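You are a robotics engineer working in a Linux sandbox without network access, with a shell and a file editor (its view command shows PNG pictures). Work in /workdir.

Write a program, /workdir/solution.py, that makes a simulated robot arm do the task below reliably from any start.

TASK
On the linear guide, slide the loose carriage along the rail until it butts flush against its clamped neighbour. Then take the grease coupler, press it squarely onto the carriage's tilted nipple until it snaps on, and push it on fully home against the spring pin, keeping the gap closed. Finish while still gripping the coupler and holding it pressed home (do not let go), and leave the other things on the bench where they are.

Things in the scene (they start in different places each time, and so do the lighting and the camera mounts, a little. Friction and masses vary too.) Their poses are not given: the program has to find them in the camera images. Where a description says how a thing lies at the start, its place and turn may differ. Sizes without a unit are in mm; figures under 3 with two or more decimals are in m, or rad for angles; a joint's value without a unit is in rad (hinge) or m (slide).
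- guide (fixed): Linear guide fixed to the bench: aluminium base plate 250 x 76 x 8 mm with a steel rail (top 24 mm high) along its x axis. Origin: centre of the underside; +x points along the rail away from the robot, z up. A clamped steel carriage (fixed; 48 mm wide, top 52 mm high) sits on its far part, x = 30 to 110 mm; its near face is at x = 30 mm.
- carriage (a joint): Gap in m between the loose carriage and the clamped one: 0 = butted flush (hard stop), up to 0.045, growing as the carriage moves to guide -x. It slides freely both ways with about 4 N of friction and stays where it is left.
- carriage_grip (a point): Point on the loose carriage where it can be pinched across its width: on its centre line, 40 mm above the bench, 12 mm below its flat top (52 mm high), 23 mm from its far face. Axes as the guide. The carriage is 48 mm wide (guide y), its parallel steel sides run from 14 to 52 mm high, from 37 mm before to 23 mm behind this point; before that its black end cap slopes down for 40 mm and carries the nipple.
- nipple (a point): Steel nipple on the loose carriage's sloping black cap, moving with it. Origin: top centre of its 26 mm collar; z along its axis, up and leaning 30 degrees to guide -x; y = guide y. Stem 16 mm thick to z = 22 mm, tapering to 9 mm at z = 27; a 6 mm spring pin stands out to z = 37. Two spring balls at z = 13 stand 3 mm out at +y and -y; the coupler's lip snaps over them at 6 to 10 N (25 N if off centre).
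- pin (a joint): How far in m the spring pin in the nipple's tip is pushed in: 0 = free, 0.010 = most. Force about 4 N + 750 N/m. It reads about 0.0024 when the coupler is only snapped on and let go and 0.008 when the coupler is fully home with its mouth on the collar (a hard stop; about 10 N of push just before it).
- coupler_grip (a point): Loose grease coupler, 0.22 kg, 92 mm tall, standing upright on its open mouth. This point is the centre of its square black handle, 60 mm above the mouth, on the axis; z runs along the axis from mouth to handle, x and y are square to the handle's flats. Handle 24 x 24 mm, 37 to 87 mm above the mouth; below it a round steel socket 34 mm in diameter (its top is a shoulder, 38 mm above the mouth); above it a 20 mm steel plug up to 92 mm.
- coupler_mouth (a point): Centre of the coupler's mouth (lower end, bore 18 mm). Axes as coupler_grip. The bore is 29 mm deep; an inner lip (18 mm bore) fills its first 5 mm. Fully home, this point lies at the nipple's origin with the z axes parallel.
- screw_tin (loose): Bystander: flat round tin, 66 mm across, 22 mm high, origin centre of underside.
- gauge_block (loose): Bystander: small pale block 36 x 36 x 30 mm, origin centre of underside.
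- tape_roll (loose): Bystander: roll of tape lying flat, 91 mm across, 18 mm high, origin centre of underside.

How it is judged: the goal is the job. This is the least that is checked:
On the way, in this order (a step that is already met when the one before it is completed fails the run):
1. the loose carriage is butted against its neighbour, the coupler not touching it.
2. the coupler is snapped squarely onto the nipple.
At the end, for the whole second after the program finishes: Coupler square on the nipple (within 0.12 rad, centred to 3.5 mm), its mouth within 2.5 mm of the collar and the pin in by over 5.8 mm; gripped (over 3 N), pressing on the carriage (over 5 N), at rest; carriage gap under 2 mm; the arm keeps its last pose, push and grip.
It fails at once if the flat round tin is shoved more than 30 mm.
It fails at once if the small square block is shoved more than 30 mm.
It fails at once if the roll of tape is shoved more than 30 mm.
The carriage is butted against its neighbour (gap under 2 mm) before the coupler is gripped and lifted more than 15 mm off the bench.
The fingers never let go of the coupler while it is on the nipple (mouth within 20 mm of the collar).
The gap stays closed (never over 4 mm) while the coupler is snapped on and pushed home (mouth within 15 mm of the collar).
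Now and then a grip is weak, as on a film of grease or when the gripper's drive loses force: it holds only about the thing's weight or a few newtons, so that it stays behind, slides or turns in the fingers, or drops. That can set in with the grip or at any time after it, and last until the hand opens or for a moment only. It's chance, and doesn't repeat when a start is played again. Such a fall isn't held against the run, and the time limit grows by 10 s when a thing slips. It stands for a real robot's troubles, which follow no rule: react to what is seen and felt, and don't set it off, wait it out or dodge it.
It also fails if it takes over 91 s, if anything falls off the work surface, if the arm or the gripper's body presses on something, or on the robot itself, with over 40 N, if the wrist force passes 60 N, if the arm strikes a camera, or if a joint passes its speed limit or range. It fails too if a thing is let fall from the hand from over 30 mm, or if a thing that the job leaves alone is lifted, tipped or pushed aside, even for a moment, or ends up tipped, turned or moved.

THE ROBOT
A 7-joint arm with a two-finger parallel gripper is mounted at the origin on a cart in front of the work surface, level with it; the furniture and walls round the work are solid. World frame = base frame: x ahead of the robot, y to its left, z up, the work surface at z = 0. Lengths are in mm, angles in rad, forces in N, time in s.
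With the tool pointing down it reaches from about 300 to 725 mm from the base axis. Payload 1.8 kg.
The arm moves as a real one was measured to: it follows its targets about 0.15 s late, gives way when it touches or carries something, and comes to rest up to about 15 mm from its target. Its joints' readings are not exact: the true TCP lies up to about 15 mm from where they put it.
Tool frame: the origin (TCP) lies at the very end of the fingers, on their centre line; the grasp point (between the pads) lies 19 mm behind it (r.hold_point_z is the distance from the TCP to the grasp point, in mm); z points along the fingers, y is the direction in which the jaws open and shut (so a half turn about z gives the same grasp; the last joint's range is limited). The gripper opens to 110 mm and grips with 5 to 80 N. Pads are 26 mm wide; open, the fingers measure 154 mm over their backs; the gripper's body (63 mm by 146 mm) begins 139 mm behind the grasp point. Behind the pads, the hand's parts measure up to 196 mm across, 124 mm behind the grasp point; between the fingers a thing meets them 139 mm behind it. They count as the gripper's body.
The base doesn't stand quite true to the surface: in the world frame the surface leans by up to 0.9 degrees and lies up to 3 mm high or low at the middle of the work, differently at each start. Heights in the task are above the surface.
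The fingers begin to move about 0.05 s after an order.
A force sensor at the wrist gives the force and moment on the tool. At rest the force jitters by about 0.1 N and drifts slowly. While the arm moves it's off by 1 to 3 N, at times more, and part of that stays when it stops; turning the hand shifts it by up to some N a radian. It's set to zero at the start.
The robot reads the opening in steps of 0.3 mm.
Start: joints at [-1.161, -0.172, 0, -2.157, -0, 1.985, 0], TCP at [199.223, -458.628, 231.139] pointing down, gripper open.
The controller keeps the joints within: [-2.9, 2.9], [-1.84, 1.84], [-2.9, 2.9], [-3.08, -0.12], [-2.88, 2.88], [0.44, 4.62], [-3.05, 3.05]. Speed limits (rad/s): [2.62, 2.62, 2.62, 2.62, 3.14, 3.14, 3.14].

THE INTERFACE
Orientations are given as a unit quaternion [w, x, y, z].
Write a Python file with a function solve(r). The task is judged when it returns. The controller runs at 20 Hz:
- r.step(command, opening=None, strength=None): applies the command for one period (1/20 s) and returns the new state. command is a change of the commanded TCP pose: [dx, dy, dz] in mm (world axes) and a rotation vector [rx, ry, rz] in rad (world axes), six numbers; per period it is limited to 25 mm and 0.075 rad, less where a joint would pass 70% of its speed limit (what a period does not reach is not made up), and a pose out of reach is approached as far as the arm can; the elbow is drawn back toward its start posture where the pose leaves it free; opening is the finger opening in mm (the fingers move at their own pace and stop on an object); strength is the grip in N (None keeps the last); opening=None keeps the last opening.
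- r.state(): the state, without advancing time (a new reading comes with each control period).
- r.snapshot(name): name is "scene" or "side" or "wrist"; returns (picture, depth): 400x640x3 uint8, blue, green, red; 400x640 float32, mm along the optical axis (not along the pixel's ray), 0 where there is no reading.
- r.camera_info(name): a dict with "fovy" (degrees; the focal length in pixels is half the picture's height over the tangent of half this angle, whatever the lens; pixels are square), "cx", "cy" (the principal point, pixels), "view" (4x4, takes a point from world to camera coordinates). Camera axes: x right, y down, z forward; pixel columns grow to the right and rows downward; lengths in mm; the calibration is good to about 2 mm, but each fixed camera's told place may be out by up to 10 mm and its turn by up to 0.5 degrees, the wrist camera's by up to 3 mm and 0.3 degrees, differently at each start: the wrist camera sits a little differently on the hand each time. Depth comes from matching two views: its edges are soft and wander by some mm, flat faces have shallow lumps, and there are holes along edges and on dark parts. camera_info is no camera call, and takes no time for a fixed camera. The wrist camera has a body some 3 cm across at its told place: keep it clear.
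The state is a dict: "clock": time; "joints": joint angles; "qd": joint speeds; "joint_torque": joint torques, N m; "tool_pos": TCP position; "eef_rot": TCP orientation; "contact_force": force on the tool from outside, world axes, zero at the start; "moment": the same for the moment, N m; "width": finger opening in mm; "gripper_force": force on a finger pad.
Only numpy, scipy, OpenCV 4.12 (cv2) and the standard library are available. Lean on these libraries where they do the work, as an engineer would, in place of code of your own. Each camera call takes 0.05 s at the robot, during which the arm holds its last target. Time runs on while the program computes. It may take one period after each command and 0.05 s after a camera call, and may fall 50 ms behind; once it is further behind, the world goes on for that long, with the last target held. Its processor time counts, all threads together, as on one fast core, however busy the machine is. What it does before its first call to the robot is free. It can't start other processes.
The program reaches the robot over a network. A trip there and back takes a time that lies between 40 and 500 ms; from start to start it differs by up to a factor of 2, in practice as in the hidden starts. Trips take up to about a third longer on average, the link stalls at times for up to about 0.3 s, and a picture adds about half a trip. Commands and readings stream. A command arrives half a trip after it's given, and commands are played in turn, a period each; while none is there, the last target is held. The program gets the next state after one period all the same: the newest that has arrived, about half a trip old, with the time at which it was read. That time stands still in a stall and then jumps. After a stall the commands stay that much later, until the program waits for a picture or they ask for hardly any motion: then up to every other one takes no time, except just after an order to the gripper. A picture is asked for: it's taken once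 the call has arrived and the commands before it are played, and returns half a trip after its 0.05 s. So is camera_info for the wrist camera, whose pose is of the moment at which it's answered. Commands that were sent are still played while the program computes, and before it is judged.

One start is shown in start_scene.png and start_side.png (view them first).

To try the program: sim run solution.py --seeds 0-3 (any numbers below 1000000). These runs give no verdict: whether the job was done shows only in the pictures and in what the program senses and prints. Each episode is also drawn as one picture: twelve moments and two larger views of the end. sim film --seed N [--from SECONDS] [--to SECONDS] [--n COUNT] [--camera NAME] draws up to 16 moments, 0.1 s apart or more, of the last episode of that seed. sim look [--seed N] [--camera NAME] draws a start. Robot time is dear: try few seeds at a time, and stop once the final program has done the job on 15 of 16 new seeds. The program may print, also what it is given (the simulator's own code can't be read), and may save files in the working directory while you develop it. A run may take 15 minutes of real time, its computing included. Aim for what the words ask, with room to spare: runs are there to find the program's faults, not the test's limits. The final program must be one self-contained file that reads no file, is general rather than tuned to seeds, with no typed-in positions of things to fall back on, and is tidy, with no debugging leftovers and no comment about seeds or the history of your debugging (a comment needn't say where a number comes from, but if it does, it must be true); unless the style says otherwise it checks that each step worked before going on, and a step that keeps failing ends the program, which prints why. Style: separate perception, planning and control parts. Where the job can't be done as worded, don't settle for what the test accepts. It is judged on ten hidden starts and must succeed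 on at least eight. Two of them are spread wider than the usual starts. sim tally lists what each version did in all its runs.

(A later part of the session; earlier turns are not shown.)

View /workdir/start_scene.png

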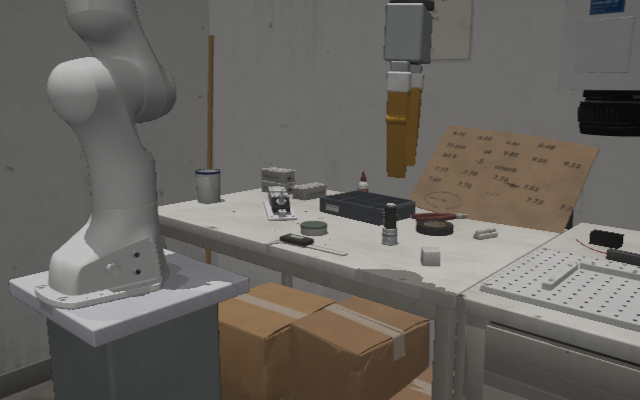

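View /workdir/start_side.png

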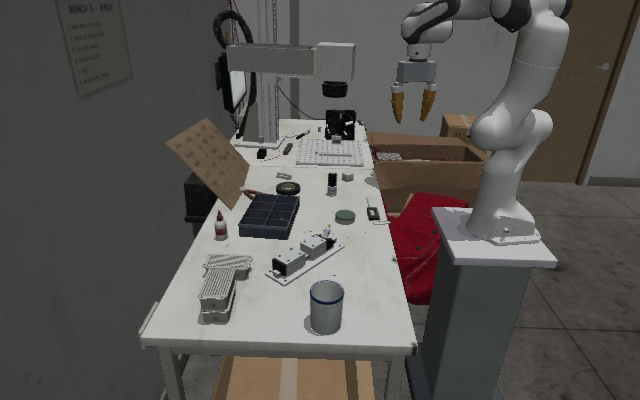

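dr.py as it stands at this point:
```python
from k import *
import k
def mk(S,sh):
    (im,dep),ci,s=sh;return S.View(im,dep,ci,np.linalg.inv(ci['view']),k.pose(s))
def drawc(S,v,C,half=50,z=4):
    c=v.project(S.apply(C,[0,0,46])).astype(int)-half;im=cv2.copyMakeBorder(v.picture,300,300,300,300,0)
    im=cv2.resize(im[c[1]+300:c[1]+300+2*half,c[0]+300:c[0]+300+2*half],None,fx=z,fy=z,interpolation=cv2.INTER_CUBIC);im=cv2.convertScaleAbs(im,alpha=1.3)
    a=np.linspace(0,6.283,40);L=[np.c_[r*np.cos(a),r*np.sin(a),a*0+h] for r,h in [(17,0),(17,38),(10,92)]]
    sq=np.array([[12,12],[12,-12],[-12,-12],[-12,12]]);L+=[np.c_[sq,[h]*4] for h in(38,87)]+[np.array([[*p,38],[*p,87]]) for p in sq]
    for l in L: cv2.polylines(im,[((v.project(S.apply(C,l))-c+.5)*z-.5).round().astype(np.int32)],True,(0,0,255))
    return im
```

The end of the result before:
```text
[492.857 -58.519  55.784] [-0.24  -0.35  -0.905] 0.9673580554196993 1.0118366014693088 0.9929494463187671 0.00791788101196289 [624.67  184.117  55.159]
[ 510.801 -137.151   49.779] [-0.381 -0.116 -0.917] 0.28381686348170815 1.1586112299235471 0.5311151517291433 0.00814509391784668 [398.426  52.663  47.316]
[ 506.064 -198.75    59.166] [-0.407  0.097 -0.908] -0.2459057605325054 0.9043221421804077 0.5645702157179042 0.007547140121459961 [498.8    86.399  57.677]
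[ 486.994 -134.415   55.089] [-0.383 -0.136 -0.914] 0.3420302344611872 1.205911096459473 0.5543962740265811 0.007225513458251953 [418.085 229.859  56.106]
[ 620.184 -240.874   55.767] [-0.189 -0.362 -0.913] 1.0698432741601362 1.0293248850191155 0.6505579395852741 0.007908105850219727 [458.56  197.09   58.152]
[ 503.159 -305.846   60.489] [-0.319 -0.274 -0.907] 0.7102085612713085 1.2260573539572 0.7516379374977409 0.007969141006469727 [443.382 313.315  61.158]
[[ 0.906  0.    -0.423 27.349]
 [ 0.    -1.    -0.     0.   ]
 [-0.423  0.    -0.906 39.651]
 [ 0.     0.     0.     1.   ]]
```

```bash
cd /workdir; sim run dev.py --seeds 0-1
cat > tr.py <<'E'
from dr import *
import sys,solution as S
def load(f): return pickle.load(open(f,'rb'))
if __name__=='__main__':
    log,shots=load(sys.argv[1]);t0=float(sys.argv[2]) if len(sys.argv)>2 else 0;t1=float(sys.argv[3]) if len(sys.argv)>3 else 999
    log=[l for l in log if t0<=l['clock']<=t1];t=[l['clock'] for l in log]
    M=[(np.linalg.inv(l['nipple'])@k.pose(l)@l['held']) if l['held'] is not None else np.eye(4) for l in log]
    Fn=[l['contact_force']@(l['nipple'][:3,:3] if l['nipple'] is not None else np.eye(3)) for l in log]
    cv2.imwrite('m.png',plot(t,[('err',np.clip([l['tool_pos']-l['target'][:3,3] for l in log],-15,15)),('trim',[l['trim']*[1,1,1,100,100,100] for l in log]),('mouth xy',np.clip([m[:2,3] for m in M],-6,6)),('mouth z',np.clip([m[2,3] for m in M],-5,75)),('tilt',np.clip([m[:2,2] for m in M],-.1,.1)),('F nipple',Fn),('w,gf,z',np.clip([[l['width'],l['gripper_force'],l['tool_pos'][2]] for l in log],0,180))],H=180))
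E
```

```text
seed 0: ran (49.74 s, 0.73 s of it while the program computed)
  peaks (forces smoothed over 0.04 s; joint_speed as a share of its limit): {'wrist_N': 13.99, 'joint_speed': 0.44}
  printed:
      6.4 s  gap 36.3 mm
     15.8 s  gap 0.8 mm
     22.8 s  the grip failed (opening 63.9 mm, 0 N)
     30.0 s  the grip failed (opening 63.9 mm, 0 N)
     38.8 s  the grip failed (opening 21.8 mm, 5 N)
     46.3 s  the grip failed (opening 21.2 mm, 60 N)
    stopped: the coupler would not stay in the fingers or go onto the nipple
    data/r_221630797.pkl lag 8
seed 1: ran (41.09 s, 0.48 s of it while the program computed)
  peaks (forces smoothed over 0.04 s; joint_speed as a share of its limit): {'wrist_N': 22.64, 'joint_speed': 0.56}
  printed:
      7.1 s  gap 23.4 mm
     16.9 s  gap 0.6 mm
     26.6 s  coupler lifted
     39.5 s  True -0.2706119774808613 [-0.1  -0.79  0.17] [ 0.    0.01 -0.  ] 0.6423900613009714 [-8.59 -8.25 21.53]
    data/r_221509055.pkl lag 10
seed 0 drawn, picture: /workdir/pics/film_12_0.png
seed 1 drawn, picture: /workdir/pics/film_12_1.png
2 run
```

```bash
cd /workdir; python3 tr.py data/r_221630797.pkl; cp m.png m2.png; python3 tr.py data/r_221509055.pkl
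```

View /workdir/m.png

View /workdir/m2.png

View /workdir/pics/film_12_1.png

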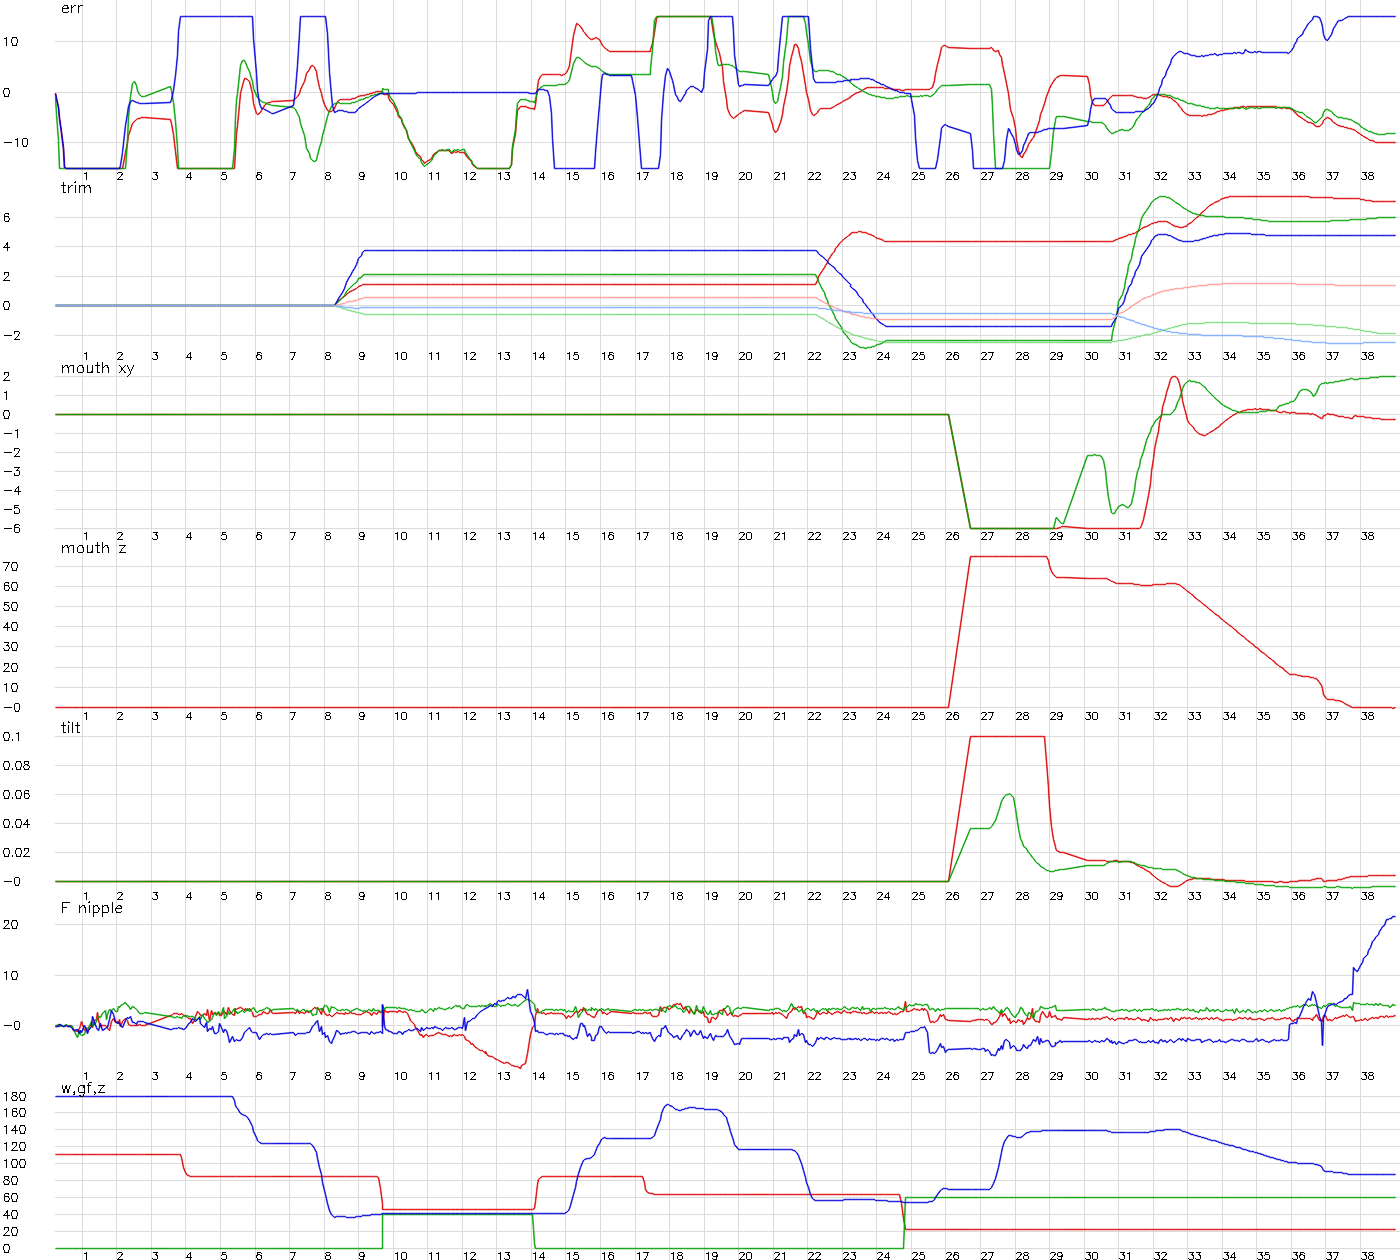

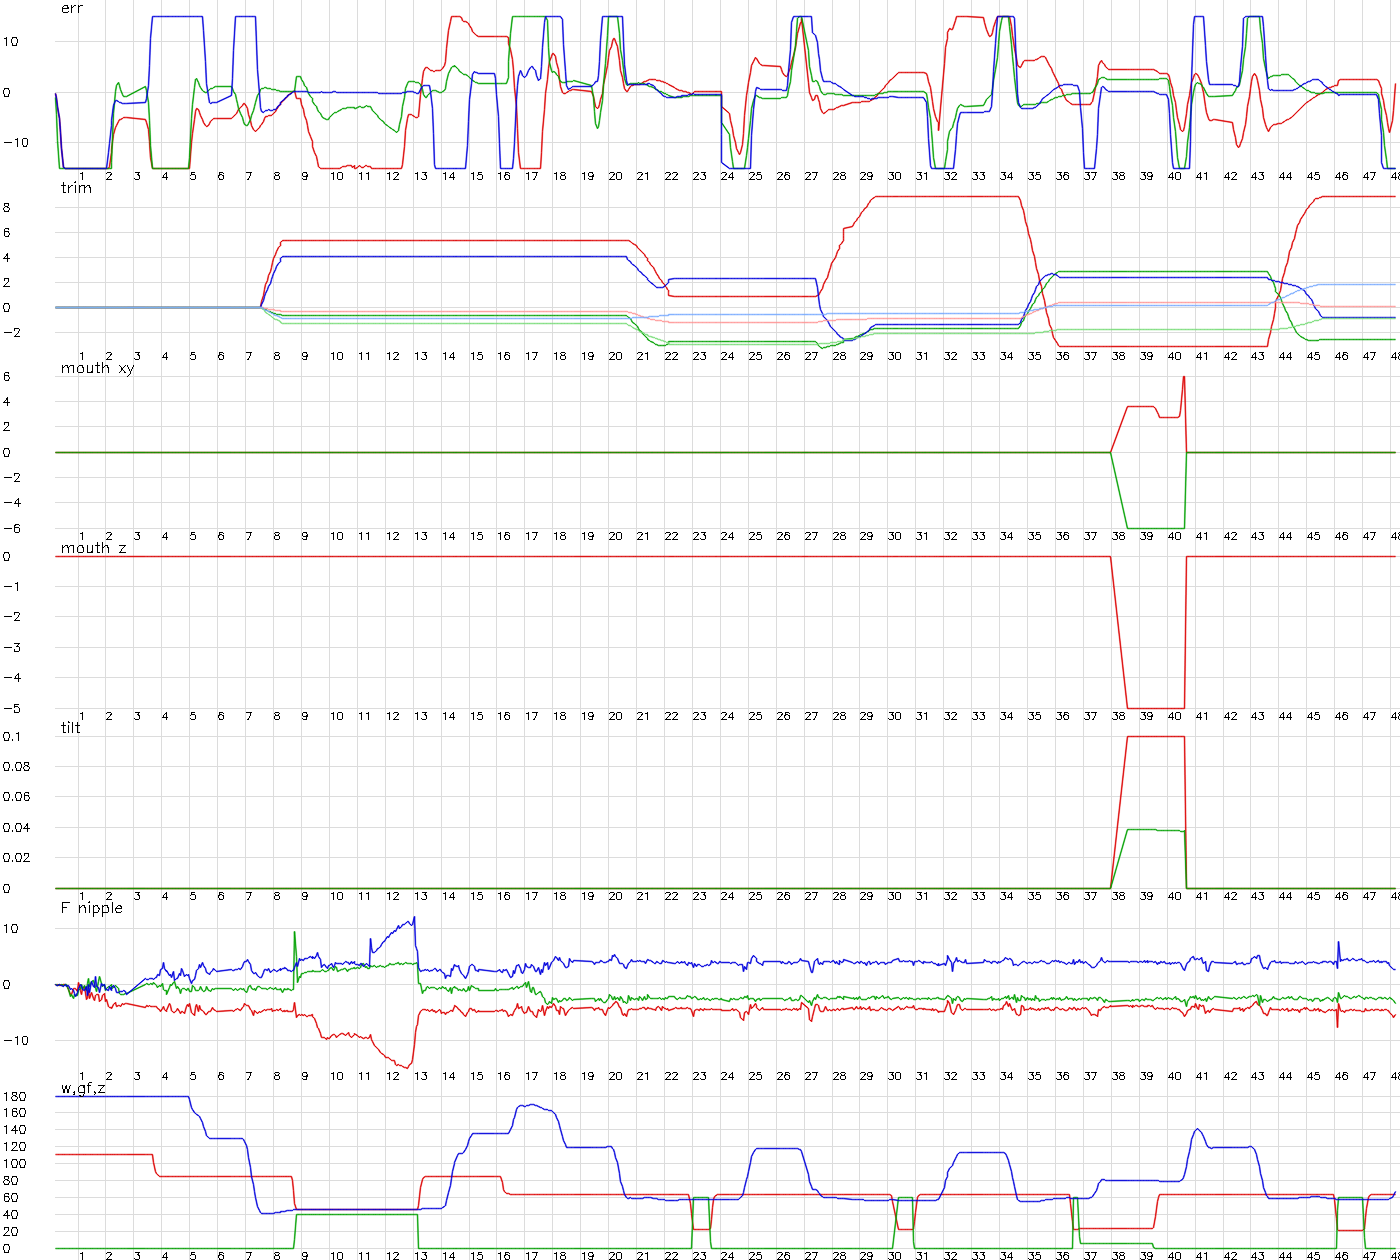

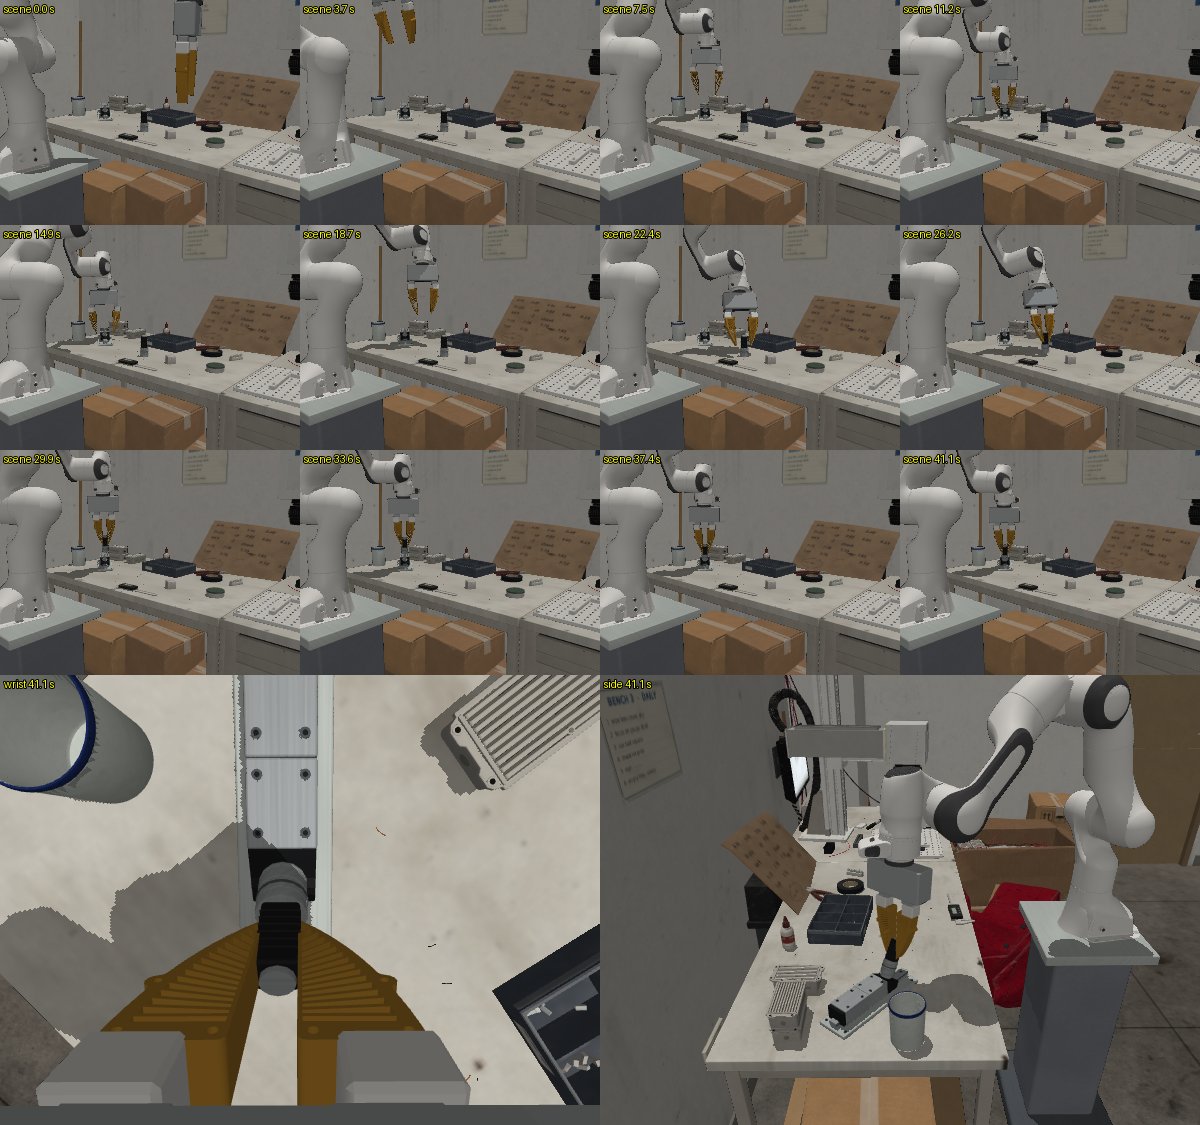

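```bash
cd /workdir; cat > a5.py <<'E'
from tr import *
o=[]
for f in sys.argv[1:]:
  log,shots=load(f)
  for sh in shots:
    s=sh[2]
    if s['width']>30: continue
    v=mk(S,sh);e=s['held'] if s['held'] is not None else S.held_pose(.436,64.7,19);h=S.find_held_coupler(v,e)
    if h is None: print('none');continue
    g=S.find_guide(v,S.Guide(*s['guide']));C=v.tool@h
    pts=S.points_near(v,C,4)
    print(round(s['clock'],1),h[:3,3],np.degrees(np.arctan2(-h[0,2],-h[2,2])).round(1),len(pts),S.fit_coupler(pts,C,[0,1,2,4])[1].round(2),None if g is None else (g.nipple[:3,3],(np.linalg.inv(g.nipple)@C)[:3,3],g.gap.round(2)))
    o.append(drawc(S,v,C,75,3))
while len(o)%4:o.append(o[0]*0)
cv2.imwrite('m.png',np.vstack([np.hstack(o[i:i+4]) for i in range(0,len(o),4)]))
E
python3 a5.py data/r_221630797.pkl data/r_221509055.pkl
python3 -c "
from tr import *
o=[]
for f in sorted(glob.glob('data/ov_*')):
    sh=load(f)[1][0];v=mk(S,sh);cl=S.Clutter(v,S.find_standing_coupler(v))
    a=cl.heights[300:470,100:400][::-1,::-1];im=cv2.applyColorMap(np.clip(a*2,0,255).astype(np.uint8),cv2.COLORMAP_TURBO);im[cl.room[300:470,100:400][::-1,::-1]>=60]=255;o.append(cv2.resize(im,None,fx=2,fy=2,interpolation=0))
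cv2.imwrite('m2.png',np.vstack([np.hstack(o[i:i+2]) for i in (0,2,4)]))"
```

View /workdir/m.png

View /workdir/m2.png

```text
38.5 [32.013  0.417 61.309] 23.6 3072 0.87 None
26.6 [28.788 -1.632 39.14 ] 24.7 3973 0.86 None
30.0 [28.725 -1.458 39.178] 24.9 3716 0.87 (array([576.323, 290.331,  50.414]), array([-6.875, -2.159, 63.889]), np.float64(0.67))
39.5 [28.788 -1.433 39.248] 24.8 4208 0.83 (array([574.337, 292.276,  49.874]), array([-0.103, -0.79 ,  0.167]), np.float64(0.64))
```

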